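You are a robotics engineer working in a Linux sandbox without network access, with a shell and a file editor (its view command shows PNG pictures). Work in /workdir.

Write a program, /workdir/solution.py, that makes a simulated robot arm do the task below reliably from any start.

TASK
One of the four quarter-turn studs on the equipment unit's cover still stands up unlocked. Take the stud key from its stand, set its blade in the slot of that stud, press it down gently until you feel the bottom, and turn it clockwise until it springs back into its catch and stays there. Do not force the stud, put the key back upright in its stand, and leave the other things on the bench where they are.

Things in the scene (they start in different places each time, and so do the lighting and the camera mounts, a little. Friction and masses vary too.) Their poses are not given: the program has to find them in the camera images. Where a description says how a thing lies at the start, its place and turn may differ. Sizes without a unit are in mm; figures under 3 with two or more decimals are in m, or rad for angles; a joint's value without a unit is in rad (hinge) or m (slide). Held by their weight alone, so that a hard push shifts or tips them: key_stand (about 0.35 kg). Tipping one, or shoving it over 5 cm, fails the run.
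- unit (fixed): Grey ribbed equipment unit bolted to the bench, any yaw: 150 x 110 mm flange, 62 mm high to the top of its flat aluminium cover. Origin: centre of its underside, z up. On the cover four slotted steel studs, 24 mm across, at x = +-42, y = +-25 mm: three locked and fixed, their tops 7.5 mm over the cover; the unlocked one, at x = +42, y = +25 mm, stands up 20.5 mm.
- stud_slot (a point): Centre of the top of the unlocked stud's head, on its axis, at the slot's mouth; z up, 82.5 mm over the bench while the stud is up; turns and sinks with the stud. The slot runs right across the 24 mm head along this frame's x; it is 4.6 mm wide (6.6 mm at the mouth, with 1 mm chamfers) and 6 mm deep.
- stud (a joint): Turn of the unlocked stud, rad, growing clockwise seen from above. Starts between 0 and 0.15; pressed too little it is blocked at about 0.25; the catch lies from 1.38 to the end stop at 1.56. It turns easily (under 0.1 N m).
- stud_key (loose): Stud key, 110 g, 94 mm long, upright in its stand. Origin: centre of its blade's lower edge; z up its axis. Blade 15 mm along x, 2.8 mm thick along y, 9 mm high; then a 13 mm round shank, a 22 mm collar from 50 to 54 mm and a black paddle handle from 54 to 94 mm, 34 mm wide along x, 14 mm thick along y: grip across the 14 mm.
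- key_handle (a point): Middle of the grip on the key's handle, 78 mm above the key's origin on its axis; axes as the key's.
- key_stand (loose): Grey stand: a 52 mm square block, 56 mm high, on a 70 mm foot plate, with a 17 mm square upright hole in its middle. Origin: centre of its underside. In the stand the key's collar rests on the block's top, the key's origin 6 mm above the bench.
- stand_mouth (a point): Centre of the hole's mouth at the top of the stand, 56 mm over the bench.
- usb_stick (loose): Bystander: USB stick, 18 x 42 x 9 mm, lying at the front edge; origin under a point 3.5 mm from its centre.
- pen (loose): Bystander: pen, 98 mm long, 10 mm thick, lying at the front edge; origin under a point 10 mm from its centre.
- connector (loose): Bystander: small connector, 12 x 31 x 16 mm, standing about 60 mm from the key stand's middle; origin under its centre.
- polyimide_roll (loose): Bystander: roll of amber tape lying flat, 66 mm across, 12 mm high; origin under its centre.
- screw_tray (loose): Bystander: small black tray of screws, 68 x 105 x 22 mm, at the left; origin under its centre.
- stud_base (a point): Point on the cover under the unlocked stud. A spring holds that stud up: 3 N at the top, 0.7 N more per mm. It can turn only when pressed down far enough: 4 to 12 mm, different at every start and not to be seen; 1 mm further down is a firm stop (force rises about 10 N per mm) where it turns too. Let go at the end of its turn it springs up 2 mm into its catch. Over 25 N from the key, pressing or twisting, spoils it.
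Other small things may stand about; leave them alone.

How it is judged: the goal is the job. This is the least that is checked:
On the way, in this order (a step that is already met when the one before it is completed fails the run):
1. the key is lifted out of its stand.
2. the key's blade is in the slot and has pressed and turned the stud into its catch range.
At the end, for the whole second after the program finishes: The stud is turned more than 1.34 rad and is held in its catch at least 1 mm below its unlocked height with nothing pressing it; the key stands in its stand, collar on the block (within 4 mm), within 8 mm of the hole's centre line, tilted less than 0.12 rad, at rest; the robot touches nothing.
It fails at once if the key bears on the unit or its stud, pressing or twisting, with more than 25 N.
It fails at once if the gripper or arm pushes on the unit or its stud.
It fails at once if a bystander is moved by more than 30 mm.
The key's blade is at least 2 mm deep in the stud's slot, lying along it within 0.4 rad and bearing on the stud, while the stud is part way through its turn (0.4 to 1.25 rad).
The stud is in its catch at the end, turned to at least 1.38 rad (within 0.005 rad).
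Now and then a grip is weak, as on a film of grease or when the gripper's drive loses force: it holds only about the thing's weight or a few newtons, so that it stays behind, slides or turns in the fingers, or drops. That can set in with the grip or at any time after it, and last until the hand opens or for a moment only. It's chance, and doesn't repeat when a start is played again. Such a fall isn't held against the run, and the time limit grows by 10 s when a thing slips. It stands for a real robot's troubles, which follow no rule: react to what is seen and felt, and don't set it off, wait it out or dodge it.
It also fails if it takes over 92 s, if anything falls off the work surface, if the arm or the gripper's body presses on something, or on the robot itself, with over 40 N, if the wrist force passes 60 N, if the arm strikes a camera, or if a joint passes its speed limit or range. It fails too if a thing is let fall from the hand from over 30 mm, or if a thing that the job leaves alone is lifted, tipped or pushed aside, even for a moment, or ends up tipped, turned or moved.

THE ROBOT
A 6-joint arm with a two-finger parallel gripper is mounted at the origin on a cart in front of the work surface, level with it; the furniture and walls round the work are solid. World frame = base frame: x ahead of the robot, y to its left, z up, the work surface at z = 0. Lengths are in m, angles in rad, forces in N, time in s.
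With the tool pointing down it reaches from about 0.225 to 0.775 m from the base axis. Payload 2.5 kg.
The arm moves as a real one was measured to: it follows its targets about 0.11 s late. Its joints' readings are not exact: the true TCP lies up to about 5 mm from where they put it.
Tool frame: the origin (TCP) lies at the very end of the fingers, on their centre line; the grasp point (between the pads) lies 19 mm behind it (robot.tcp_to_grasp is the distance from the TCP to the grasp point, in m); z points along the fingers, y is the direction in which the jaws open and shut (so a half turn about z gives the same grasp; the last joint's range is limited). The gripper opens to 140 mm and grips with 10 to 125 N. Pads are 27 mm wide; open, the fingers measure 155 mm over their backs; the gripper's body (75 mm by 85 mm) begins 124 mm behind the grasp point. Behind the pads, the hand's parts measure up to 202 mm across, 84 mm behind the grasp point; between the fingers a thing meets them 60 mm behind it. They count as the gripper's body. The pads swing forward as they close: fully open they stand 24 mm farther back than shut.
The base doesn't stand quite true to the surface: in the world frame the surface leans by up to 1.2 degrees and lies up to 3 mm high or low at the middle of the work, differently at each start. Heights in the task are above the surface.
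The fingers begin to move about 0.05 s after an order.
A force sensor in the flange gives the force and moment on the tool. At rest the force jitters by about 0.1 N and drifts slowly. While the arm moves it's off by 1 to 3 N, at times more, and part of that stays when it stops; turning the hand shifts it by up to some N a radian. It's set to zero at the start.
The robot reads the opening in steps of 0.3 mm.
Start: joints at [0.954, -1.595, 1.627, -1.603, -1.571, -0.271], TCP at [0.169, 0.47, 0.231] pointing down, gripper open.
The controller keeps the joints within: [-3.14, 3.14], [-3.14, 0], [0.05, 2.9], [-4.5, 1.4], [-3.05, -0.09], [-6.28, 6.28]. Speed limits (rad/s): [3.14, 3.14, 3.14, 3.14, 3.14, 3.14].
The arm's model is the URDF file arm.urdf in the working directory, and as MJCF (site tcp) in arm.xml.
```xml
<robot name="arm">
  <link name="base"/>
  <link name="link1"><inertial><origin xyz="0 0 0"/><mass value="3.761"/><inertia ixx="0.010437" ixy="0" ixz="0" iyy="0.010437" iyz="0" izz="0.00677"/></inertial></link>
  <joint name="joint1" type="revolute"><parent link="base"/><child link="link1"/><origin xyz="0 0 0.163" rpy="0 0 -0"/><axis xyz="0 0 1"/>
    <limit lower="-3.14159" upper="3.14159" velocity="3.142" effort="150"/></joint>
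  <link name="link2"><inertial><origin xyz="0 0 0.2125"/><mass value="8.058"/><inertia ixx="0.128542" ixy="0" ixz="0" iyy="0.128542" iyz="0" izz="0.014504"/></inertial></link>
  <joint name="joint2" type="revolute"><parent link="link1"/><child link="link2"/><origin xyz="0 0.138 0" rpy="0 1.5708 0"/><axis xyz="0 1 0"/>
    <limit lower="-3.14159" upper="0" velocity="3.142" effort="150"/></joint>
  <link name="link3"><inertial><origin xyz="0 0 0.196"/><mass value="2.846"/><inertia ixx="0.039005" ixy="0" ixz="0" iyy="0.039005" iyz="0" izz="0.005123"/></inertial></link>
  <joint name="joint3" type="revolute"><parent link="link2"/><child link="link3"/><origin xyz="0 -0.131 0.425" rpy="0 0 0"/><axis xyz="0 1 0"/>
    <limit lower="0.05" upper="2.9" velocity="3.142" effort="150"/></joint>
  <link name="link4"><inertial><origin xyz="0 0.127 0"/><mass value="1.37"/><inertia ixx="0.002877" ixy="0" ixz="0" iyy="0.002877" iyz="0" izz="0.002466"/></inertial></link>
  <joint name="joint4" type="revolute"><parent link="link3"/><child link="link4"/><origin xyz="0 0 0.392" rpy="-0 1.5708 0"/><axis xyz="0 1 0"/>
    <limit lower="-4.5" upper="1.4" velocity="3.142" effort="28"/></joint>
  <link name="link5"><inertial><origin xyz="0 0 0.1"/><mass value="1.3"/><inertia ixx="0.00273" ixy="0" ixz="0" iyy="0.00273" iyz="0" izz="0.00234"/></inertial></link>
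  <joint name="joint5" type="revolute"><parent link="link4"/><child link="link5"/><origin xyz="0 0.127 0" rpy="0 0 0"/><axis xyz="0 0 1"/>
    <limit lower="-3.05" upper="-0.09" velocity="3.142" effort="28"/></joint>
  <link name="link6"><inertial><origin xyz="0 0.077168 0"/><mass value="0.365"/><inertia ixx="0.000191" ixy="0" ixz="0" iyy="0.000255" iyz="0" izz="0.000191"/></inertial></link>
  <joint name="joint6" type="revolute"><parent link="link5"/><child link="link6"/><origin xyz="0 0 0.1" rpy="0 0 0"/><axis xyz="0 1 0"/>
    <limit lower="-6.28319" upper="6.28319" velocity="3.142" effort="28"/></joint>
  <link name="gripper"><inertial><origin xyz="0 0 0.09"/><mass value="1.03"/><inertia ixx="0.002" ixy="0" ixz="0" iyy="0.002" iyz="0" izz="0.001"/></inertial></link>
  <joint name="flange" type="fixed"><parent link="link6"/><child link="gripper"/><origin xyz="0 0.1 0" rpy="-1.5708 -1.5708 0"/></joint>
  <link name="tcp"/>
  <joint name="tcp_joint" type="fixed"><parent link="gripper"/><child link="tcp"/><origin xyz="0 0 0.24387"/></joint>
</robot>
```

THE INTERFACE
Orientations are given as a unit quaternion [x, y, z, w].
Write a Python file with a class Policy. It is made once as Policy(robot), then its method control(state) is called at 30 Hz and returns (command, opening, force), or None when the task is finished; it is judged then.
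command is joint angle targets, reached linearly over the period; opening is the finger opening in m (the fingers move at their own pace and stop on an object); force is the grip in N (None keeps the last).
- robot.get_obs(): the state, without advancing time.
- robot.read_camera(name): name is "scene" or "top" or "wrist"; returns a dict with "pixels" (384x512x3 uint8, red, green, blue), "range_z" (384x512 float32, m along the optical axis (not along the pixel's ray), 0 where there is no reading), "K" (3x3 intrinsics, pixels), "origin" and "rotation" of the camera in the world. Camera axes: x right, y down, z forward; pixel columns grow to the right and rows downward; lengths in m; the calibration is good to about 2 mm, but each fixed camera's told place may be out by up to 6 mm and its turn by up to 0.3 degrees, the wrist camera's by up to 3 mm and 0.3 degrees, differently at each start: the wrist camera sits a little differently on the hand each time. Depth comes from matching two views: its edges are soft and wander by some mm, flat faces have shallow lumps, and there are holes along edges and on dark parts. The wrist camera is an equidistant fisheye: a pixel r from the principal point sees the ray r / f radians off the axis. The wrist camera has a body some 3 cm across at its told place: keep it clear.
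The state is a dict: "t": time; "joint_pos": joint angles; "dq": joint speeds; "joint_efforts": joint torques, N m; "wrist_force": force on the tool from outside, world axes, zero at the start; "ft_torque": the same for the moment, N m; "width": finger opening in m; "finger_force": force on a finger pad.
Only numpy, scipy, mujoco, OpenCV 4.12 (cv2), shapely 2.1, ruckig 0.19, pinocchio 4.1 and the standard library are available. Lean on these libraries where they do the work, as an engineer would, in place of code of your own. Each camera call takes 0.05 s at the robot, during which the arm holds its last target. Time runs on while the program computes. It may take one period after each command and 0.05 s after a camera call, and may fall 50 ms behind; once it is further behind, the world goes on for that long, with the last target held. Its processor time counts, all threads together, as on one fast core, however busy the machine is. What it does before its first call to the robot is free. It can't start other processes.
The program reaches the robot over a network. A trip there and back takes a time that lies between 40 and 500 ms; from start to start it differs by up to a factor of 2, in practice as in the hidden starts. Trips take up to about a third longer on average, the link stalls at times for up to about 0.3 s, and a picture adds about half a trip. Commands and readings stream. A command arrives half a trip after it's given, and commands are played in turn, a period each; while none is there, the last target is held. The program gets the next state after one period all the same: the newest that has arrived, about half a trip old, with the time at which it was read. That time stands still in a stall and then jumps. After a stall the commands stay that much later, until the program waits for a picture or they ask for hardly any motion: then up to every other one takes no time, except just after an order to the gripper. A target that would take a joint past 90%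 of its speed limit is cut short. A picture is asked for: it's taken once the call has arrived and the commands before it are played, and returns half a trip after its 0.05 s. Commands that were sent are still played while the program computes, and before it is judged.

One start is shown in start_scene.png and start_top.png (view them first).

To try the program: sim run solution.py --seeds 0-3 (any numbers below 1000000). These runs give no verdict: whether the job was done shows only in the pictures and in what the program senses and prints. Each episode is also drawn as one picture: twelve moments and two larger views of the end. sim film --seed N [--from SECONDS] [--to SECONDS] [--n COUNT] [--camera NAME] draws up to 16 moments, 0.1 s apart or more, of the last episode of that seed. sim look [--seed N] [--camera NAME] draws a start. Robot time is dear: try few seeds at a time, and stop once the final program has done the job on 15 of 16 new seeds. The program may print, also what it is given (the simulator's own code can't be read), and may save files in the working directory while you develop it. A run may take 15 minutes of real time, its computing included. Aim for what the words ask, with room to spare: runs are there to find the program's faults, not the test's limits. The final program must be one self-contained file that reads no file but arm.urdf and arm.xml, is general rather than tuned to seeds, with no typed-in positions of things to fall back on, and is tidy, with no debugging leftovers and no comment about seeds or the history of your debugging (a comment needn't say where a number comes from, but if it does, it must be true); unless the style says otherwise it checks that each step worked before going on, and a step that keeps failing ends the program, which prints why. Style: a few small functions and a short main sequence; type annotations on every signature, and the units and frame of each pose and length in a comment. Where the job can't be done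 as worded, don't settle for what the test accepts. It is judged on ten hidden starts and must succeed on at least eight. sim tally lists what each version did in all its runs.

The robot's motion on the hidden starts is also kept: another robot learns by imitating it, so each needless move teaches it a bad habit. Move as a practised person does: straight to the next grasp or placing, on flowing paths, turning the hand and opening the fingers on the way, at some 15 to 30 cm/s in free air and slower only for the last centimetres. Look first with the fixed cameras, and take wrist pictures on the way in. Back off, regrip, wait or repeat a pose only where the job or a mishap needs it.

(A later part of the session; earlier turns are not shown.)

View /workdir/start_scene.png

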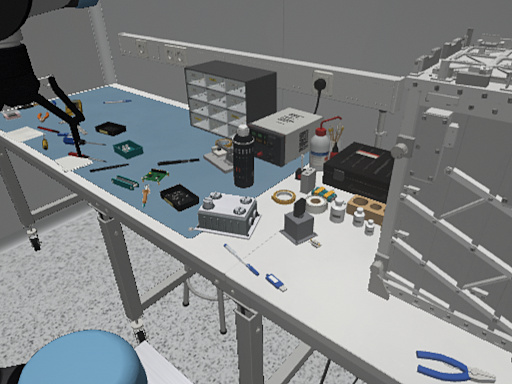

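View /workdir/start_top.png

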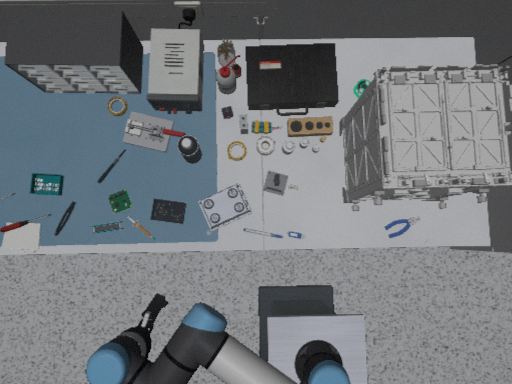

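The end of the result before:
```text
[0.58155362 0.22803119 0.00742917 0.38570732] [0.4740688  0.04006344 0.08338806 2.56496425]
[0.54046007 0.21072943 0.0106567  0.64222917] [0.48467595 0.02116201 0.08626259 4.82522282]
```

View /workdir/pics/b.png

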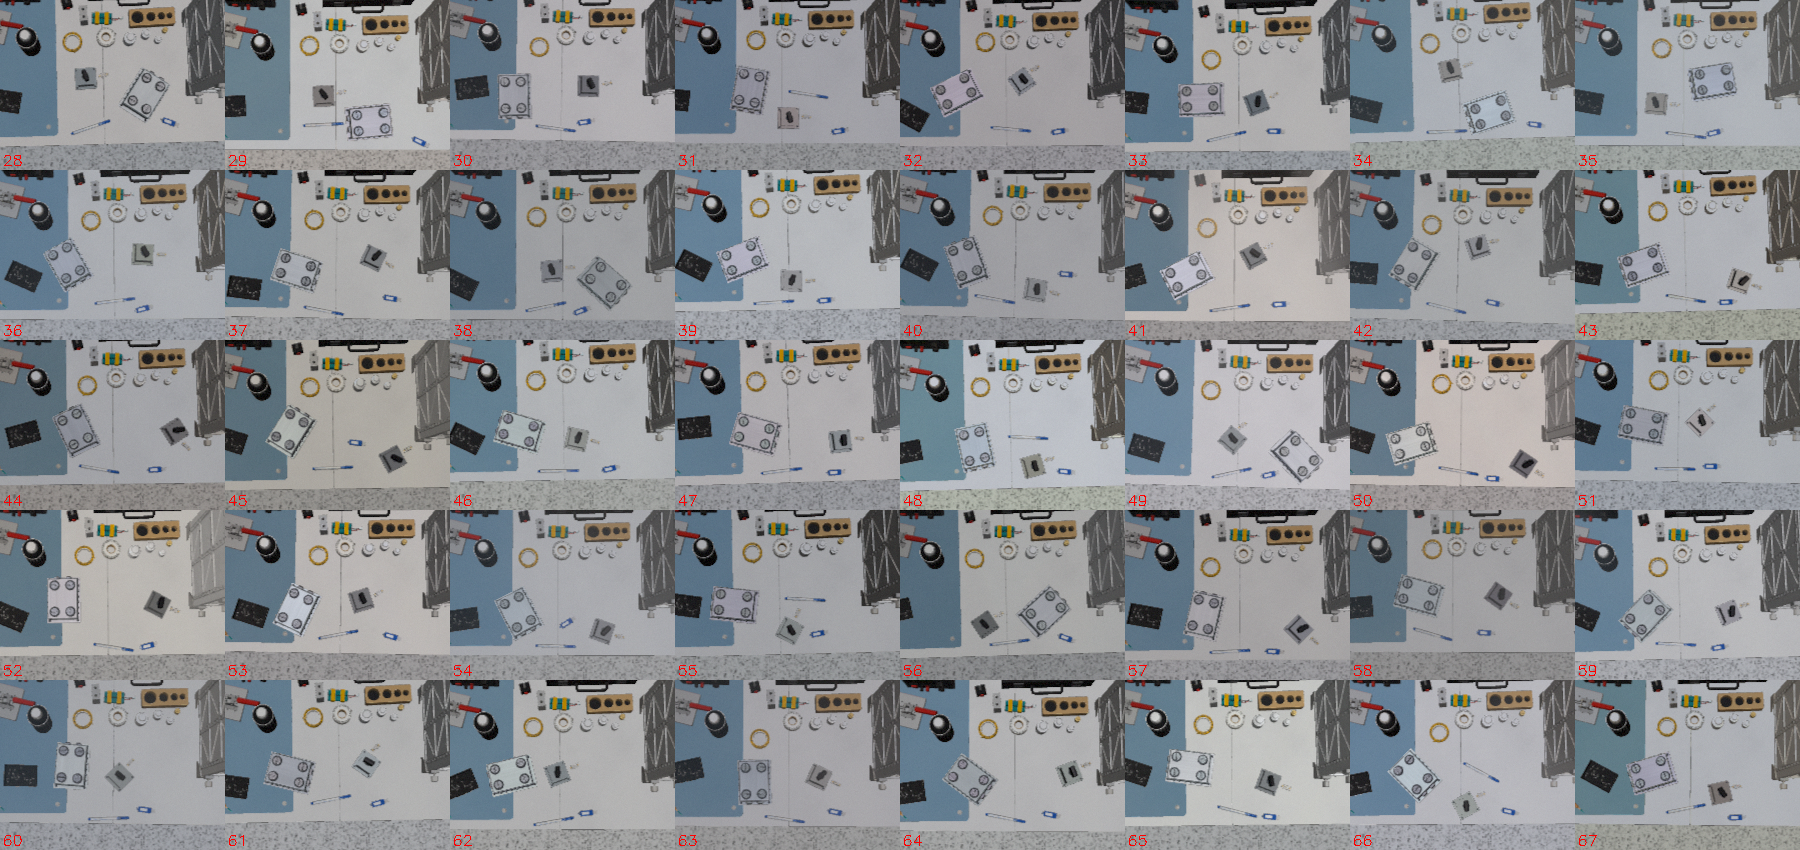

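```bash
cd /workdir; cat -n solution.py | sed -n 1,330p
```

```bash
cd /workdir; cat -n solution.py | sed -n '331,$p'
```

```text
     1	"""Lock the raised quarter-turn stud with the stud key, then put the key back in its stand.
     2	
     3	Units are m, rad, N and s. A pose is a 4x4 matrix. The frames are:
     4	  world  the robot's base
     5	  bench  the world tilted and raised so that the work surface is z = 0
     6	  tool   origin at the fingertips, z along the fingers, y across the jaws, x towards the wrist camera
     7	  key    origin at the middle of the blade's lower edge, z up the key's axis, x along blade and handle
     8	A place is (x, y, z, yaw) of an upright frame in the bench frame.
     9	"""
    10	from collections import deque
    11	from collections.abc import Callable, Generator
    12	from dataclasses import dataclass
    13	from itertools import product
    14	from typing import Any, NamedTuple
    15	
    16	import cv2
    17	import mujoco
    18	import numpy as np
    19	from numpy.linalg import inv, norm
    20	from ruckig import InputParameter, Ruckig, Trajectory
    21	from scipy import ndimage
    22	from scipy.linalg import block_diag
    23	from scipy.optimize import least_squares
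    24	from scipy.spatial.transform import Rotation
    25	
    26	Array = np.ndarray
    27	Command = tuple[Array, float, float]  # joint targets (rad), opening (m), grip (N)
    28	Steps = Generator[Command, None, Any]
    29	
    30	PERIOD = 1 / 30  # s
    31	TRIES = 4
    32	
    33	# Key and stand, m: heights in the key frame unless they say otherwise.
    34	HANDLE_BOTTOM, HANDLE_TOP = 0.054, 0.094
    35	GRIP_HEIGHT = 0.0765
    36	KEY_SEAT, STAND_TOP = 0.006, 0.056  # over the bench
    37	HOLE_DEPTH = STAND_TOP - KEY_SEAT  # how far the seated key reaches into the stand
    38	
    39	# Unit, m: in the stud's frame (origin at the raised stud's top, axes as the unit's).
    40	STUD_TOP, COVER = 0.0825, 0.062  # over the bench
    41	STUD_FROM_CENTRE = np.array([0.042, 0.025, 0.0])
    42	STUDS = [(0.0, 0.0), (-0.084, 0.0), (0.0, -0.05), (-0.084, -0.05)]
    43	RING_RADIUS, RING_HEIGHT = 0.0162, -0.0195  # dark washer round each stud, as measured in wrist pictures
    44	SLOT_DEPTH, STUD_TRAVEL = 0.006, 0.013
    45	PRELOAD, SPRING_RATE, STOP_RATE = 3.0, 700.0, 10000.0  # N, N/m, N/m
    46	BLOCKED, CATCH_START, CATCH_MIDDLE, END_STOP = 0.25, 1.38, 1.47, 1.56  # rad clockwise from the unit's x axis
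    47	BLADE_PLAY = 0.13  # rad that the key turns ahead of the stud
    48	
    49	# Robot.
    50	OPENING, GRIP = 0.045, 40.0  # m, N
    51	FAST, CAREFUL = 0.27, 0.08  # m/s
    52	HOVER = 0.03  # m between the blade or fingertips and what they come down on
    53	SERVO_RATE = 16000.0  # N/m: the arm gives this way under an upward push
    54	LAG = 0.4  # s from a command to its reading, roughly
    55	CLEARANCE = 0.02  # m wanted between the arm and tall things
    56	HAND_BALLS = np.array([(0.081, -0.007, -0.223), *product([0], [-0.036, 0.036], [-0.1, -0.14])])  # m, tool frame
    57	
    58	
    59	class Failure(Exception):
    60	    """The job can't go on."""
    61	
    62	
    63	class KeyLost(Exception):
    64	    """The key is no longer between the fingers."""
    65	
    66	
    67	# ---------------------------------------------------------------- geometry
    68	
    69	def pose(xyz: Any = (0, 0, 0), yaw: float = 0.0, pitch: float = 0.0, roll: float = 0.0) -> Array:
    70	    """Pose from a position (m) and turns about z, the new y and the new x (rad)."""
    71	    matrix = np.eye(4)
    72	    matrix[:3, :3] = Rotation.from_euler("ZYX", [yaw, pitch, roll]).as_matrix()
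    73	    matrix[:3, 3] = xyz
    74	    return matrix
    75	
    76	
    77	def apply(frame: Array, points: Array) -> Array:
    78	    """Points (m) given in a frame, expressed in that frame's parent."""
    79	    return points @ frame[:3, :3].T + frame[:3, 3]
    80	
    81	
    82	def shifted(place: Array, up: float = 0.0, ahead: float = 0.0, turn: float = 0.0) -> Array:
    83	    """A place moved up and along its own x (m), and turned anticlockwise (rad)."""
    84	    return place + [ahead * np.cos(place[3]), ahead * np.sin(place[3]), up, turn]
    85	
    86	
    87	def nearest(angle: float, wanted: float, period: float) -> float:
    88	    """The angle plus as many periods as bring it closest to the wanted one (rad)."""
    89	    return angle + period * round((wanted - angle) / period)
    90	
    91	
    92	def box(low: Any, high: Any, radius: float = 0.0) -> Array:
    93	    """Points whose convex hull is a box with rounded edges (m)."""
    94	    corners = np.array(list(product(*zip(np.add(low, radius), np.subtract(high, radius)))))
    95	    rays = np.array([ray for ray in product((-1, 0, 1), repeat=3) if any(ray)])
    96	    return np.unique((corners[:, None] + radius * rays / norm(rays, axis=1)[:, None]).reshape(-1, 3), axis=0)
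    97	
    98	
    99	HANDLE = box((-0.0168, -0.007, HANDLE_BOTTOM), (0.0168, 0.007, HANDLE_TOP), 0.003)[None]  # m, key frame
   100	RINGS = np.array([[(x + RING_RADIUS * np.cos(a), y + RING_RADIUS * np.sin(a), RING_HEIGHT)
   101	                   for a in np.linspace(0, 2 * np.pi, 48, endpoint=False)] for x, y in STUDS])  # m, stud frame
   102	
   103	
   104	# ---------------------------------------------------------------- pictures
   105	
   106	class Picture:
   107	    """One camera reading. `camera` is the camera's pose in the frame that results are wanted in."""
   108	
   109	    def __init__(self, reading: dict[str, Any], fisheye: bool) -> None:
   110	        self.pixels, self.depth = reading["pixels"], reading["range_z"]
   111	        self.grey = cv2.GaussianBlur(self.pixels.mean(axis=2, dtype=np.float32), (0, 0), 0.6)
   112	        self.focal, self.centre = reading["K"][0, 0], reading["K"][:2, 2]
   113	        self.camera = pose(reading["origin"])
   114	        self.camera[:3, :3] = Rotation.from_quat(reading["rotation"]).as_matrix()
   115	        rays = (np.dstack(np.indices(self.depth.shape)[::-1]) - self.centre) / self.focal
   116	        if fisheye:
   117	            angle = norm(rays, axis=2, keepdims=True) + 1e-9
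   118	            rays *= np.tan(angle) / angle
   119	        self.cloud = np.dstack([rays * self.depth[..., None], self.depth])  # m, camera frame
   120	
   121	    def points(self, frame: Array = np.eye(4)) -> Array:
   122	        """The measured points (m) in the given frame."""
   123	        return apply(inv(frame) @ self.camera, self.cloud[self.depth > 0])
   124	
   125	    def project(self, points: Array) -> Array:
   126	        """Fisheye pixel (column, row) of points (m)."""
   127	        local = (points - self.camera[:3, 3]) @ self.camera[:3, :3]
   128	        radius = norm(local[..., :2], axis=-1, keepdims=True) + 1e-12
   129	        return self.centre + self.focal * np.arctan2(radius, local[..., 2:]) * local[..., :2] / radius
   130	
   131	    def brightness(self, pixels: Array) -> Array:
   132	        """Grey level at fractional pixels (column, row)."""
   133	        return ndimage.map_coordinates(self.grey, [pixels[..., 1], pixels[..., 0]], order=1, mode="nearest")
   134	
   135	
   136	def outline(pixels: Array) -> tuple[Array, Array]:
   137	    """Evenly spaced samples round the convex hull of pixels, as weights on those pixels, and outward normals."""
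   138	    corners = cv2.convexHull(pixels.astype(np.float32), returnPoints=False)[:, 0]
   139	    following = np.roll(corners, -1)
   140	    sides = pixels[following] - pixels[corners]
   141	    lengths = norm(sides, axis=1)
   142	    side, share = np.divmod(np.interp(np.arange(0, lengths.sum(), 1.5), np.r_[0, lengths.cumsum()],
   143	                                      np.arange(len(corners) + 1)), 1)
   144	    side, share, unit = side.astype(int), share[:, None], np.eye(len(pixels))
   145	    weights = (1 - share) * unit[corners[side]] + share * unit[following[side]]
   146	    return weights, sides[side, ::-1] * [1, -1] / lengths[side, None]
   147	
   148	
   149	def best_shift(picture: Picture, pixels: Array, normals: Array, search: int) -> Array:
   150	    """The shift (pixels) that best lays an outline round something dark."""
   151	    shifts = np.array(list(product(range(-search, search + 1), repeat=2)))
   152	    outside, inside = (picture.brightness(pixels + step * normals + shifts[:, None]) for step in (1.2, -1.2))
   153	    return shifts[np.clip((outside - inside) / (outside + inside + 10), -0.25, 0.25).sum(axis=1).argmax()]
   154	
   155	
   156	def find_edges(picture: Picture, pixels: Array, normals: Array, reach: float) -> tuple[Array, Array]:
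   157	    """The sharpest dark-to-bright edge within reach (pixels) along each normal, and whether it is clear."""
   158	    steps = np.arange(-reach, reach + 0.01, 0.2)
   159	    outside, inside = (picture.brightness(pixels[:, None] + (steps + s)[:, None] * normals[:, None])
   160	                       for s in (0.75, -0.75))
   161	    peak = (outside - inside).argmax(axis=1)
   162	    rows = np.arange(len(peak))
   163	    clear = (peak > 0) & (peak < len(steps) - 1) & (inside[rows, peak] < 0.9 * outside[rows, peak] - 2)
   164	    return pixels + steps[peak, None] * normals, clear
   165	
   166	
   167	def fit_outlines(picture: Picture, shapes: Callable[[Array], Array], guess: Array, spread: Any, search: int,
   168	                 usable: Callable[[Array, Array], Array] | None = None) -> tuple[Array, int]:
   169	    """Fit the parameters of dark convex shapes to their outlines in a wrist picture.
   170	
   171	    `shapes` gives points (m, shape x point x 3) for a set of parameters, `spread` how far each parameter may
   172	    be from its guess, and `usable` picks outline pixels by position and normal.
   173	    Returns the parameters and the number of edge points that agree with them.
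   174	    """
   175	    scaled = np.zeros(len(guess))
   176	    for reach, loss in ((3.5, "soft_l1"), (3.0, "soft_l1"), (2.0, "cauchy"), (1.5, "cauchy")):
   177	        corners = picture.project(shapes(guess + scaled * spread))
   178	        weights, normals = zip(*map(outline, corners))
   179	        weights, normals = block_diag(*weights), np.vstack(normals)
   180	        pixels = weights @ np.vstack(corners)
   181	        keep = usable(pixels, normals) if usable else np.ones(len(pixels), bool)
   182	        if reach > 3:
   183	            pixels += best_shift(picture, pixels[keep][::2], normals[keep][::2], search)
   184	        edges, clear = find_edges(picture, pixels, normals, reach)
   185	        edges, normals, weights = edges[keep & clear], normals[keep & clear], weights[keep & clear]
   186	
   187	        def misfit(trial: Array) -> Array:
   188	            """Pixels by which each edge lies outside its shape, then a weak pull to the guess."""
   189	            gaps = edges - weights @ np.vstack(picture.project(shapes(guess + trial * spread)))
   190	            return np.r_[(gaps * normals).sum(axis=1), 0.3 * trial]
   191	
   192	        result = least_squares(misfit, scaled, loss=loss, f_scale=reach / 5, max_nfev=12, ftol=1e-3)
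   193	        scaled = result.x
   194	    return guess + scaled * spread, int((abs(result.fun[:len(edges)]) < 0.5).sum())
   195	
   196	
   197	# ---------------------------------------------------------------- first look, from the top camera
   198	
   199	def find_bench(top: Picture) -> Array:
   200	    """World pose of the bench frame. The more colourful half is left out, since the mat lies proud."""
   201	    points = top.points()
   202	    colour = cv2.cvtColor(top.pixels, cv2.COLOR_RGB2HSV)[..., 1][top.depth > 0]
   203	    level = (abs(points[:, 2]) < 0.03) & (points[:, 0] > 0.3) & (norm(points[:, :2], axis=1) < 0.8)
   204	    points = points[level & (colour <= np.median(colour[level]))]
   205	    basis = np.c_[points[:, :2], np.ones(len(points))]
   206	    plane = np.array([0, 0, np.median(points[:, 2])])
   207	    for tolerance in (0.02, 0.01, 0.006, 0.004, 0.004):
   208	        close = abs(basis @ plane - points[:, 2]) < tolerance
   209	        plane = np.linalg.lstsq(basis[close], points[close, 2], rcond=None)[0]
   210	    return pose((0, 0, plane[2]), pitch=-plane[0], roll=plane[1])
   211	
   212	
   213	def find_block(top: Picture, length: float, width: float, height: float, peak: float) -> tuple[Array, Array]:
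   214	    """Points (bench frame) and rough place of the flat-topped thing nearest to the given size (m)."""
   215	    points = apply(top.camera, top.cloud)
   216	    raised = (top.depth > 0) & (points[..., 2] > 0.045) & (norm(points[..., :2], axis=2) < 0.8)
   217	    labels, _ = ndimage.label(ndimage.binary_opening(ndimage.binary_closing(raised)))
   218	    found = []
   219	    for label in np.flatnonzero(np.bincount(labels[raised])[1:] > 60) + 1:
   220	        block = points[raised & (labels == label)]
   221	        centre, size, degrees = cv2.minAreaRect(block[:, :2].astype(np.float32))
   222	        measured = [max(size), min(size), *np.percentile(block[:, 2], [50, 98])]
   223	        yaw = np.radians(degrees + 90 * (size[1] > size[0]))
   224	        found.append((norm(np.subtract(measured, [length, width, height, peak])), block, np.r_[centre, 0, yaw]))
   225	    misfit, block, place = min(found, key=lambda entry: entry[0], default=(np.inf, None, None))
   226	    if misfit > 0.035:
   227	        raise Failure(f"the top camera shows no block of {length} x {width} x {height} m")
   228	    return block, place
   229	
   230	
   231	def guess_key(points: Array, seat: float) -> Array:
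   232	    """Rough place of the standing key, from the points round it and the height of its origin (m, bench)."""
   233	    handle = points[abs(points[:, 2] - seat - HANDLE_TOP + 0.005) < 0.015, :2]
   234	    if len(handle) < 5:
   235	        raise Failure("the key's handle isn't to be seen")
   236	    long_axis = np.linalg.eigh(np.cov(handle.T))[1][:, 1]
   237	    return np.r_[handle.mean(axis=0), seat, np.arctan2(long_axis[1], long_axis[0])]
   238	
   239	
   240	def guess_stud(top: Picture) -> Array:
   241	    """Rough place of the raised stud, with the unit's yaw: the higher of the two corners it can be at."""
   242	    block, centre = find_block(top, 0.13, 0.094, COVER, 0.075)
   243	    options = [np.r_[apply(pose(centre[:3], yaw), STUD_FROM_CENTRE)[:2], STUD_TOP, yaw]
   244	               for yaw in (centre[3], centre[3] + np.pi)]
   245	    peaks = [np.sort(block[norm(block[:, :2] - stud[:2], axis=1) < 0.022, 2])[-15:].mean() for stud in options]
   246	    return options[np.argmax(peaks)]
   247	
   248	
   249	def find_obstacles(top: Picture) -> Array:
   250	    """Points (m, bench frame) on top of the tall things that stand on the bench, one per cm."""
   251	    points = top.points()
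   252	    front_edge = np.percentile(points[(abs(points[:, 2]) < 0.005) & (points[:, 0] > 0.3), 0], 1)
   253	    tall = points[(points[:, 2] > 0.12) & (points[:, 0] > front_edge) & (norm(points[:, :2], axis=1) < 0.9)]
   254	    return tall[np.unique(np.round(tall / 0.01).astype(int) @ [1, 10**3, 10**6], return_index=True)[1]]
   255	
   256	
   257	# ---------------------------------------------------------------- close looks, from the wrist camera
   258	
   259	def camera_shift(picture: Picture, width: float) -> Array:
   260	    """How far the wrist camera sits from its told place (m, tool frame), from the wide open fingertips.
   261	
   262	    The picture's camera pose is in the tool frame.
   263	    """
   264	    pads = np.array([box((-0.0135, y, -0.054), (0.0135, y + 0.0066, -0.024)) for y in (-width / 2 - 0.0066, width / 2)])
   265	    tip_row = picture.project(pads)[..., 1].min()
   266	
   267	    def tips_and_inner_edges(pixels: Array, normals: Array) -> Array:
   268	        return (pixels[:, 1] < tip_row + 18) & (normals[:, 0] * np.sign(pixels[:, 0] - picture.centre[0]) < 0.3)
   269	
   270	    shift, support = fit_outlines(picture, lambda s: pads - s, np.zeros(3), 0.003, 8,
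   271	                                  tips_and_inner_edges)
   272	    if support < 15:
   273	        raise Failure("the wrist camera doesn't show the fingertips")
   274	    return shift
   275	
   276	
   277	def locate_key(picture: Picture, rough: Array) -> Array:
   278	    """Place of the key in its stand: height from the stand's top, the rest from the handle's outline."""
   279	    points = picture.points()
   280	    points = points[norm(points[:, :2] - rough[:2], axis=1) < 0.035]
   281	    seat = np.median(points[abs(points[:, 2] - rough[2] - HOLE_DEPTH) < 0.015, 2]) - HOLE_DEPTH
   282	    guess = guess_key(points, seat)
   283	    fits = [fit_outlines(picture, lambda p: apply(pose((p[0], p[1], seat), p[2]), HANDLE),
   284	                         guess[[0, 1, 3]] + [0, 0, turn], np.array([0.005, 0.005, 0.2]), 5)
   285	            for turn in (-0.17, 0.0, 0.17)]
   286	    fit, support = max(fits, key=lambda entry: entry[1])
   287	    if support < 40:
   288	        raise Failure("the key isn't standing in its stand")
   289	    return np.array([fit[0], fit[1], seat, nearest(fit[2], rough[3], np.pi)])
   290	
   291	
   292	def locate_stud(picture: Picture, rough: Array) -> Array:
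   293	    """Place of the stud's top when it is up, with the unit's yaw, from the washers round the four studs."""
   294	    place, support = fit_outlines(picture, lambda p: apply(pose(p[:3], p[3]), RINGS), rough,
   295	                                  np.array([0.01, 0.01, 0.005, 0.05]), 14)
   296	    if support < 80:
   297	        raise Failure("the wrist camera doesn't show the unit's studs")
   298	    return place
   299	
   300	
   301	def read_stud(picture: Picture, stud: Array) -> tuple[float, float]:
   302	    """How far the stud is turned (rad, clockwise) and how far it is sunk (m)."""
   303	    frame = pose(stud[:3], stud[3])
   304	    points = picture.points(frame)
   305	    head = (norm(points[:, :2], axis=1) < 0.01) & (abs(points[:, 2] + 0.006) < 0.01)
   306	    if head.sum() < 50:
   307	        raise Failure("the stud's head is hidden")
   308	    top = np.percentile(points[head, 2], 65)
   309	    cover = (norm(points[:, :2] + STUD_FROM_CENTRE[:2], axis=1) < 0.045) & (abs(points[:, 2] - RING_HEIGHT) < 0.005)
   310	    sunk = STUD_TOP - COVER - top + np.median(points[cover, 2])
   311	    if sunk > STUD_TRAVEL - 0.0015:
   312	        raise Failure("the stud under the key is one of the fixed ones")
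   313	    down = sunk > 0.0014
   314	    patch = np.stack(np.meshgrid(np.linspace(-0.009, 0.009, 25), np.linspace(-0.0045, 0.0045, 23), top), -1)[:, :, 0]
   315	
   316	    def stripiness(turn: float) -> float:
   317	        profile = np.median(picture.brightness(picture.project(apply(frame @ pose(yaw=-turn), patch))), axis=1)
   318	        return float(np.square(np.diff(profile)).sum())
   319	
   320	    turns = np.arange(0.0, (END_STOP if down else BLOCKED) + 0.01, 0.02)
   321	    scores = ndimage.gaussian_filter1d([stripiness(turn) for turn in turns], 1.5)
   322	    return float(turns[scores.argmax()]), float(sunk) if down else 0.0
   323	
   324	
   325	def locate_held_key(picture: Picture, tool: Array, before: Array) -> Array:
   326	    """Pose of the key in the tool frame, given the tool's pose in the bench frame and the key's pose before.
   327	
   328	    The jaws fix it sideways. Slide and tilt come from the depth of the handle's top, and the offset
   329	    along the pads from that face's far edge. A change within the noise of all three is ignored.
   330	    """
```

```text
   331	    hand = pose(roll=np.pi)
   332	    points = picture.points(tool @ hand)
   333	    strip = points[(abs(points[:, 1]) < 0.0035) & (abs(points[:, 0]) < 0.04) & (abs(points[:, 2] - 0.022) < 0.025)]
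   334	    if len(strip) < 100:
   335	        return before
   336	    tilts, heights = np.arange(-0.8, 0.8, 0.04), np.arange(-0.01, 0.055, 0.001)
   337	    votes = np.array([np.histogram(strip @ [np.sin(t), 0, np.cos(t)], heights)[0] for t in tilts])
   338	    row, column = np.unravel_index((votes[:, 1:] + votes[:, :-1]).argmax(), votes[:, 1:].shape)
   339	    tilt, height = tilts[row], heights[column + 1]
   340	    for tolerance in (0.002, 0.0015):
   341	        along, _, up = apply(pose(pitch=-tilt), strip).T
   342	        face = abs(up - height) < tolerance
   343	        face &= abs(along - np.median(along[face])) < 0.011
   344	        slope, height = np.polyfit(along[face], up[face], 1)
   345	        tilt -= slope
   346	
   347	    def held(offset: Array) -> Array:
   348	        return hand @ pose(pitch=tilt) @ pose((offset[0], 0, height - HANDLE_TOP))
   349	
   350	    pivot = apply(inv(held(np.zeros(1))) @ before, np.array([0, 0, GRIP_HEIGHT]))
   351	    offset, _ = fit_outlines(picture, lambda p: apply(tool @ held(p), HANDLE), pivot[:1], 0.003, 6,
   352	                             lambda _, normals: normals[:, 1] > 0.95)
   353	    change = inv(before) @ held(offset)
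   354	    shift = apply(change, np.array([0, 0, HANDLE_TOP])) - [0, 0, HANDLE_TOP]
   355	    return held(offset) if (abs(np.array([shift[0], shift[2], change[0, 2]])) > [0.001, 0.0015, 0.03]).any() else before
   356	
   357	
   358	# ---------------------------------------------------------------- the arm
   359	
   360	@dataclass
   361	class Stroke:
   362	    """A straight move under way."""
   363	    step: Array  # change of the arm's target, m and rad
   364	    profile: Trajectory  # share of the step that is still to go
   365	    time: float = 0.0  # s since it began
   366	
   367	
   368	class Arm:
   369	    """Kinematics and smooth motion. It steers the key frame, whether the key is held or still to be taken."""
   370	
   371	    def __init__(self) -> None:
   372	        self.model = mujoco.MjModel.from_xml_path("arm.xml")
   373	        self.data = mujoco.MjData(self.model)
   374	        self.joints = np.zeros(6)  # last targets, rad
   375	        self.bench = np.eye(4)  # bench frame in the world
   376	        self.held = np.eye(4)  # key frame in the tool frame
   377	        self.target = np.zeros(6)  # commanded key frame in the bench frame: x, y, z (m), yaw, pitch, roll (rad)
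   378	        self.goal = np.zeros(6)  # the target once all strokes are done
   379	        self.strokes: list[Stroke] = []
   380	
   381	    def tool(self, joints: Array) -> Array:
   382	        """Tool pose in the bench frame."""
   383	        self.data.qpos[:] = joints
   384	        mujoco.mj_kinematics(self.model, self.data)
   385	        tool = np.eye(4)
   386	        tool[:3, :3], tool[:3, 3] = self.data.site_xmat[0].reshape(3, 3), self.data.site_xpos[0]
   387	        return inv(self.bench) @ tool
   388	
   389	    def solve(self, tool: Array) -> Array:
   390	        """Joint angles near the last ones that give a tool pose in the bench frame."""
   391	        joints, jacobian = self.joints.copy(), np.zeros((6, 6))
   392	        for _ in range(40):
   393	            at = self.tool(joints)
   394	            error = np.array([tool[:3, 3] - at[:3, 3], Rotation.from_matrix(tool[:3, :3] @ at[:3, :3].T).as_rotvec()])
   395	            if abs(error).max() < 1e-6:
   396	                return joints
   397	            mujoco.mj_comPos(self.model, self.data)
   398	            mujoco.mj_jacSite(self.model, self.data, jacobian[:3], jacobian[3:], 0)
   399	            step = np.linalg.solve(jacobian, (error @ self.bench[:3, :3].T).ravel())
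   400	            joints += step / max(1.0, abs(step).max() / 0.4)
   401	        raise Failure("a pose is out of reach")
   402	
   403	    def clearance(self, tool: Array, obstacles: Array) -> float:
   404	        """Gap (m) from wrist, hand and camera to the columns under the obstacle points, at a tool pose."""
   405	        self.tool(self.solve(tool))
   406	        housing, wrist, knuckle = apply(inv(self.bench), self.data.xpos[4:7])
   407	        balls = [(housing + share * (wrist - housing), 0.043) for share in np.linspace(-0.2, 1, 7)]
   408	        balls += [(knuckle + share * (tool[:3, 3] - knuckle), 0.045) for share in np.linspace(-0.1, 0.55, 6)]
   409	        balls += [(centre, 0.025) for centre in apply(tool, HAND_BALLS)]  # camera and finger links
   410	        return min(norm(np.maximum(centre - obstacles, [-np.inf, -np.inf, 0]), axis=1).min(initial=1.0) - radius
   411	                   for centre, radius in balls)
   412	
   413	    def steer(self, held: Array) -> None:
   414	        """Steer another key pose in the tool frame from now on. The arm is at rest and doesn't move."""
   415	        self.held = held
   416	        key = self.tool(self.joints) @ held
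   417	        yaw, pitch, roll = Rotation.from_matrix(key[:3, :3]).as_euler("ZYX")
   418	        self.jump(np.r_[key[:3, 3], nearest(yaw, self.target[3], 2 * np.pi), pitch, roll])
   419	
   420	    def jump(self, target: Array) -> None:
   421	        """Drop all strokes and make a nearby target the commanded one."""
   422	        self.goal, self.strokes = target, []
   423	        self.advance()
   424	
   425	    def start(self, goal: Array, speed: float, turn_rate: float) -> None:
   426	        """Add a straight, jerk-limited stroke (at m/s, rad/s) to a goal. Strokes that overlap round the corner."""
   427	        step, self.goal = goal - self.goal, goal
   428	        size = np.maximum([norm(step[:3]), norm(step[3:])], 1e-4)
   429	        request, profile = InputParameter(1), Trajectory(1)
   430	        request.current_position, request.target_position = [1.0], [0.0]
   431	        request.max_velocity, request.max_acceleration, request.max_jerk = (
   432	            [min(limits / size)] for limits in ((speed, turn_rate), (0.7, 4.0), (5.0, 25.0)))
   433	        Ruckig(1).calculate(request, profile)
   434	        self.strokes.append(Stroke(step, profile))
   435	
   436	    def advance(self, pace: float = 1.0) -> float:
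   437	        """Move the targets on by one period, at a share of full pace; gives the time (s) still to go."""
   438	        for stroke in self.strokes:
   439	            stroke.time += pace * PERIOD
   440	        self.strokes = [stroke for stroke in self.strokes if stroke.time < stroke.profile.duration]
   441	        self.target = self.goal - sum(s.step * s.profile.at_time(s.time)[0][0] for s in self.strokes)
   442	        self.joints = self.solve(pose(self.target[:3], *self.target[3:]) @ inv(self.held))
   443	        return max((stroke.profile.duration - stroke.time for stroke in self.strokes), default=0.0)
   444	
   445	
   446	# ---------------------------------------------------------------- the job
   447	
   448	class Touch(NamedTuple):
   449	    """What is felt at one moment."""
   450	    time: float  # s
   451	    height: float  # of the key's origin by the joint readings, m, bench frame
   452	    push: float  # upward force on the tool, N
   453	    twist: float  # moment on the tool about its axis, anticlockwise from above, N m
   454	
   455	
   456	class Policy:
   457	    """The job as a generator of commands, one per period. Its steps return what they found."""
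   458	
   459	    def __init__(self, robot: Any) -> None:
   460	        self.robot, self.arm = robot, Arm()
   461	        self.state: dict[str, Any] = {}
   462	        self.felt: deque[Touch] = deque(maxlen=150)
   463	        self.opening, self.holding, self.locked = OPENING, False, False
   464	        self.mount = self.told_mount = np.eye(4)  # true and told wrist camera pose in the tool frame
   465	        self.home = self.stud = np.zeros(4)  # places of the key in its stand and of the raised stud's top
   466	        self.grip = np.eye(4)  # planned key pose in the tool frame
   467	        self.steps = self.job()
   468	
   469	    def control(self, state: dict[str, Any]) -> Command | None:
   470	        if not self.felt or state["t"] > self.felt[-1].time:
   471	            tool = self.arm.tool(state["joint_pos"])
   472	            self.felt.append(Touch(state["t"], (tool @ self.arm.held)[2, 3], state["wrist_force"][2],
   473	                                   -tool[:3, 2] @ state["ft_torque"]))
   474	        self.state = state
   475	        try:
   476	            return next(self.steps, None)
   477	        except Failure as failure:
   478	            print(f"Stopped: {failure}.")
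   479	            return None
   480	
   481	    def job(self) -> Steps:
   482	        """The main sequence. It starts again from the stand if the grip lets the key down."""
   483	        self.survey()
   484	        yield from self.visit_stand()
   485	        for _ in range(TRIES):
   486	            try:
   487	                if (yield from self.take_key()):
   488	                    yield from self.lock_stud()
   489	                    yield from self.enter_stand()
   490	                yield from self.seat_key()
   491	            except KeyLost:
   492	                print("The key slipped out of the fingers.")
   493	                self.holding, self.opening = False, OPENING
   494	                yield from self.halt()
   495	            yield from self.visit_stand()
   496	            if self.locked:
   497	                print("The stud is locked and the key is back in its stand.")
   498	                return
   499	        raise Failure("the grip keeps failing")
   500	
   501	    # ---- moving, feeling and looking
   502	
   503	    def grip_is_firm(self) -> bool:
   504	        return self.state["finger_force"] > 0.8 * GRIP
   505	
   506	    def check_key(self) -> None:
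   507	        if self.holding and self.state["width"] < 0.006:
   508	            raise KeyLost
   509	
   510	    def command(self) -> Command:
   511	        """This period's command; it squeezes harder while the grip is weak."""
   512	        self.check_key()
   513	        return self.arm.joints, self.opening, 3 * GRIP if self.holding and not self.grip_is_firm() else GRIP
   514	
   515	    def move(self, place: Array, speed: float = FAST, overlap: float = 0.0, turn_rate: float = 1.8) -> Steps:
   516	        """Take the key frame to a place (at m/s, rad/s). The next move may begin `overlap` (s) early."""
   517	        self.arm.start(np.r_[place, 0, 0], speed, turn_rate)
   518	        while self.arm.advance() > overlap:
   519	            yield self.command()
   520	        yield self.command()
   521	
   522	    def halt(self) -> Steps:
   523	        """Brake smoothly along the path."""
   524	        for pace in np.linspace(0.9, 0.1, 9):
   525	            self.arm.advance(pace)
   526	            yield self.command()
   527	        self.arm.jump(self.arm.target)
   528	
   529	    def over(self, height: float) -> Array:
   530	        """The place straight over or under the arm's goal, at a height (m, bench frame)."""
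   531	        return np.r_[self.arm.goal[:2], height, self.arm.goal[3]]
   532	
   533	    def creep(self, lead: float, load: float = 0.0) -> Command:
   534	        """Go down, at most `lead` (m) beyond the last reading, which bounds the force however late it is.
   535	
   536	        `load` is the force (N) that the arm already bears, and gives way to.
   537	        """
   538	        room = self.arm.target[2] - self.felt[-1].height + lead + load / SERVO_RATE
   539	        self.arm.jump(self.arm.target - [0, 0, np.clip(room, 0.0, lead * PERIOD / LAG), 0, 0, 0])
   540	        return self.command()
   541	
   542	    def wait_for(self, condition: Callable[[], bool], what: str) -> Steps:
   543	        """Carry on with any move under way until the condition holds."""
   544	        deadline = self.state["t"] + 3.0
   545	        while not condition():
   546	            if self.state["t"] > deadline:
   547	                raise Failure(f"waited in vain for {what}")
   548	            self.arm.advance()
   549	            yield self.command()
   550	
   551	    def close_hand(self) -> Steps:
   552	        self.opening = 0.0
   553	        yield from self.wait_for(lambda: self.state["width"] < 0.0145, "the fingers to close")
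   554	        settled = self.state["t"] + 0.06
   555	        yield from self.wait_for(lambda: self.grip_is_firm() or self.state["t"] > settled, "the grip to build up")
   556	        self.holding = True
   557	
   558	    def open_hand(self, opening: float) -> Steps:
   559	        """Let go of the key, opening to a width (m)."""
   560	        self.holding, self.opening = False, opening
   561	        yield from self.wait_for(lambda: self.state["width"] > 0.02, "the fingers to open")
   562	
   563	    def recent(self, count: int) -> Touch:
   564	        """Median of the last readings."""
   565	        return Touch(*np.median(list(self.felt)[-count:], axis=0))
   566	
   567	    def look(self) -> Picture:
   568	        """A wrist picture in the bench frame. A held key is measured in it and steered accordingly."""
   569	        picture = Picture(self.robot.read_camera("wrist"), fisheye=True)
   570	        tool = inv(self.arm.bench) @ picture.camera @ inv(self.told_mount)
   571	        picture.camera = tool @ self.mount
   572	        self.state = self.robot.get_obs()
   573	        self.check_key()
   574	        if self.holding:
   575	            self.arm.steer(locate_held_key(picture, tool, self.arm.held))
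   576	        return picture
   577	
   578	    # ---- steps
   579	
   580	    def survey(self) -> None:
   581	        """Find bench, key and stud from above, and calibrate the wrist camera, before the arm moves."""
   582	        self.arm.joints = np.array(self.state["joint_pos"])
   583	        top = Picture(self.robot.read_camera("top"), fisheye=False)
   584	        wrist = Picture(self.robot.read_camera("wrist"), fisheye=True)
   585	        self.told_mount = wrist.camera = inv(self.arm.tool(self.arm.joints)) @ wrist.camera
   586	        self.mount = pose(camera_shift(wrist, self.state["width"])) @ self.told_mount
   587	        self.arm.bench = find_bench(top)
   588	        top.camera = inv(self.arm.bench) @ top.camera
   589	        self.home = guess_key(find_block(top, 0.052, 0.048, STAND_TOP, 0.098)[0], KEY_SEAT)
   590	        self.stud = guess_stud(top)
   591	        self.arm.steer(self.grasp(0.0))
   592	        self.plan_grasp(find_obstacles(top))
   593	
   594	    def grasp(self, lean: float) -> Array:
   595	        """Key pose in the tool frame for a grip across the handle, the hand leaning by an angle (rad)."""
   596	        return pose((0, 0, -self.robot.tcp_to_grasp), roll=np.pi) @ pose(pitch=-lean) @ pose((0, 0, -GRIP_HEIGHT))
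   597	
   598	    def plan_grasp(self, obstacles: Array) -> None:
   599	        """Choose the grip that needs the least lean and wrist turn to keep clear of obstacles (m, bench frame)."""
   600	        swing = np.arctan2(self.home[1], self.home[0]) - self.arm.joints[0]  # of the base on the way there, rad
   601	        handy = nearest(self.home[3], self.arm.target[3] + swing, np.pi)
   602	        yaws = handy, nearest(handy + np.pi, self.arm.target[3], 2 * np.pi)
   603	        options = sorted(product(yaws, np.linspace(-0.3, 0.3, 13)), key=lambda o: abs(o[1]) + 0.22 * (o[0] != handy))
   604	        gaps = []
   605	        for yaw, lean in options:
   606	            gaps.append(self.arm.clearance(pose(self.home[:3], yaw) @ inv(self.grasp(lean)), obstacles))
   607	            if gaps[-1] > CLEARANCE:
   608	                break
   609	        if max(gaps) < 0:
   610	            raise Failure("the arm has no room to take the key")
   611	        self.home[3], lean = options[np.argmax(gaps)]
   612	        self.grip = self.grasp(lean)
   613	        self.arm.steer(self.grip)
   614	
   615	    def visit_stand(self) -> Steps:
   616	        """Bring the open hand over the stand and find the key in it."""
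   617	        yield from self.move(shifted(self.home, up=HANDLE_TOP - HANDLE_BOTTOM + HOVER))
   618	        seen = locate_key(self.look(), self.home)
   619	        self.stud = self.stud + np.r_[seen[:3] - self.home[:3], 0]  # the top camera errs alike for both
   620	        self.home = seen
   621	
   622	    def take_key(self) -> Steps:
   623	        """Grip and lift the key; gives false, with the blade in the stand's hole, if the grip is weak."""
   624	        self.arm.steer(self.grip)
   625	        yield from self.move(self.home, 0.15)
   626	        yield from self.close_hand()
   627	        for command in self.move(self.over(self.stud[2] + HOVER), overlap=0.4):
   628	            yield command
   629	            if not self.grip_is_firm():
   630	                print("The grip is weak: setting the key down again.")
   631	                yield from self.halt()
   632	                self.look()
   633	                if self.arm.goal[2] > self.home[2] + HOLE_DEPTH - 0.003:
   634	                    yield from self.enter_stand()
   635	                return False
   636	        return True
   637	
   638	    def lock_stud(self) -> Steps:
   639	        """Look at the stud and work it, until it is felt or seen to be in its catch."""
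   640	        flip = nearest(self.stud[3], self.home[3] + np.pi / 4, np.pi) - self.stud[3]  # 0 or half a turn, rad
   641	        turn = 0.07  # rad, until it is seen
   642	        for attempt in range(TRIES + 1):
   643	            eye = (inv(self.arm.held) @ self.mount)[:3, 3]  # m, key frame
   644	            short = max(0.012, 0.047 - 0.4 * eye[0])  # m, so that the key doesn't hide the stud
   645	            yield from self.move(shifted(shifted(self.stud, turn=flip - turn), up=HOVER, ahead=-short))
   646	            picture = self.look()
   647	            self.stud = locate_stud(picture, self.stud)
   648	            turn, sunk = read_stud(picture, self.stud)
   649	            self.locked = turn > CATCH_START + 0.03
   650	            if not self.locked and attempt < TRIES:
   651	                last_yaw = self.stud[3] + flip - CATCH_MIDDLE - BLADE_PLAY
   652	                yield from self.work_stud(shifted(self.stud, up=-sunk, turn=flip - turn), last_yaw)
   653	                turn = self.stud[3] + flip - self.arm.goal[3]
   654	            if self.locked:
   655	                return
   656	        raise Failure("the stud won't go into its catch")
   657	
   658	    def work_stud(self, slot: Array, last_yaw: float) -> Steps:
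   659	        """Set the blade in the slot (a place), press, turn the key to `last_yaw` (rad) and lift it out."""
   660	        yield from self.move(shifted(slot, up=0.007), CAREFUL, overlap=0.2)
   661	        yield from self.move(shifted(slot, up=-0.002), 0.03)
   662	        free = self.recent(15).push
   663	        for _ in range(TRIES):
   664	            spring = yield from self.press(slot[2], free)
   665	            if spring is None:
   666	                break
   667	            if (yield from self.turn(last_yaw, free + spring - 2.0)):
   668	                expected = self.stud[2] - SLOT_DEPTH - (spring - PRELOAD) / SPRING_RATE
   669	                slid = self.recent(5).height < expected - 0.0018
   670	                self.locked = yield from self.let_up(free + 0.35 * spring, slid)
   671	                return
   672	        yield from self.move(self.over(self.stud[2] + HOVER), 0.15, overlap=0.3)
   673	
   674	    def press(self, mouth: float, free: float) -> Steps:
   675	        """Press until the firm stop is felt and stay there; gives the spring's force (N), or None if it failed.
   676	
   677	        `mouth` is the slot's height (m, bench frame) and `free` the force reading without contact (N).
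   678	        """
   679	        deadline = self.state["t"] + 15.0
   680	        while self.state["t"] < deadline and self.felt[-1].height > self.stud[2] - SLOT_DEPTH - STUD_TRAVEL - 0.012:
   681	            now = self.recent(2)
   682	            force = now.push - free
   683	            if self.recent(4).push - free > 2.5 and now.height > mouth - 0.003:
   684	                print("The blade missed the slot.")
   685	                return None
   686	            forecasts = [t.push - free + SPRING_RATE * (t.height - now.height)
   687	                         for t in list(self.felt)[-45:] if 0.0005 < t.height - now.height < 0.002]
   688	            spring = np.median(forecasts or [force])
   689	            if (spring > 5.0 and force > spring + 2.5) or force > 15.0:
   690	                spring = float(np.clip(spring, 6.0, PRELOAD + SPRING_RATE * STUD_TRAVEL))
   691	                yield from self.move(self.over(now.height + (force - spring) / STOP_RATE - spring / SERVO_RATE))
   692	                return spring
   693	            yield self.creep(min(0.0015, (18.0 - force) * (1 / STOP_RATE + 1 / SERVO_RATE)), max(force, 0.0))
   694	        print("The stud's bottom wasn't felt.")
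   695	        return None
   696	
   697	    def turn(self, last_yaw: float, least_push: float) -> Steps:
   698	        """Turn clockwise to a yaw (rad); gives false if the stud resists or the push (N) fades on the way."""
   699	        first = self.arm.goal
   700	        twists = deque([self.recent(10).twist], maxlen=15)
   701	        for command in self.move(np.r_[first[:3], last_yaw], turn_rate=0.8):
   702	            yield command
   703	            now = self.recent(3)
   704	            twists.append(now.twist)
   705	            resisted = now.twist - twists[0] > 0.1
   706	            if resisted or now.push < least_push:
   707	                print("The stud resisted the turn." if resisted else "The push on the stud faded.")
   708	                self.arm.jump(self.arm.target)
   709	                back = 0.5 if self.arm.target[3] > last_yaw + 0.6 else 0.1  # rad; never back against the catch
   710	                yield from self.move(np.r_[first[:3], min(first[3], self.arm.target[3] + back)])
   711	                return False
   712	        return True
   713	
   714	    def let_up(self, least_push: float, slid: bool) -> Steps:
   715	        """Lift out of the slot; gives true if the spring followed the key as far as the catch is deep, no more.
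   716	
   717	        The spring counts as following while the push is over `least_push` (N). A key that has slid,
   718	        or is held weakly, is gripped afresh while the slot still holds it up.
   719	        """
   720	        bottom, began = self.recent(5).height, self.state["t"]
   721	        yield from self.move(shifted(self.arm.goal[:4], up=0.005, turn=0.03), 0.012, overlap=0.05)
   722	        if slid or not self.grip_is_firm():
   723	            print("The grip is weak: gripping again.")
   724	            yield from self.open_hand(0.024)
   725	            yield from self.close_hand()
   726	        yield from self.move(self.over(self.stud[2] + HOVER), 0.15, overlap=0.35)
   727	        yield from self.wait_for(lambda: self.felt[-1].height > bottom + 0.0035 and self.felt[-1].push < least_push,
   728	                                 "the key to leave the stud")
   729	        pushed = [t.height - bottom for t in self.felt if t.time >= began and t.push > least_push]
   730	        unloaded = [t.height - bottom for t in self.felt if t.time >= began and t.push <= least_push]
   731	        return bool(max(pushed, default=0.0) > 0.0018 and min(unloaded) < 0.0043)
   732	
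   733	    def enter_stand(self) -> Steps:
   734	        """Bring the blade into the stand's hole the way it came out, feeling along the blade if it misses."""
   735	        mouth = shifted(self.home, up=HOLE_DEPTH)
   736	        for ahead in (0.0, 0.0015, -0.0015, 0.003, -0.003, 0.005, -0.005):
   737	            yield from self.move(shifted(mouth, up=0.01 if ahead else HOVER))
   738	            self.look()
   739	            yield from self.move(shifted(mouth, up=0.0015, ahead=ahead), CAREFUL)
   740	            if not (yield from self.lower(mouth[2] - 0.002, 0.002)):
   741	                return
   742	            print("The key missed the stand's hole.")
   743	        raise Failure("the key won't go into its stand")
   744	
   745	    def seat_key(self) -> Steps:
   746	        """Lower the key down the hole until its collar rests on the block, and let go."""
   747	        yield from self.move(self.over(self.home[2] + 0.001), CAREFUL)
   748	        yield from self.lower(self.home[2] - 0.005, 0.0007)
   749	        yield from self.open_hand(OPENING)
   750	
   751	    def lower(self, height: float, lead: float) -> Steps:
   752	        """Creep by `lead` (m) down to a height (m, bench frame); gives true if the key touched something first."""
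   753	        free, deadline = self.recent(15).push, self.state["t"] + 8.0
   754	        while self.felt[-1].height > height:
   755	            if self.recent(2).push - free > 2.5 or self.state["t"] > deadline:
   756	                yield from self.move(self.over(self.felt[-1].height + 0.0003))
   757	                return True
   758	            yield self.creep(lead)
   759	        return False
```

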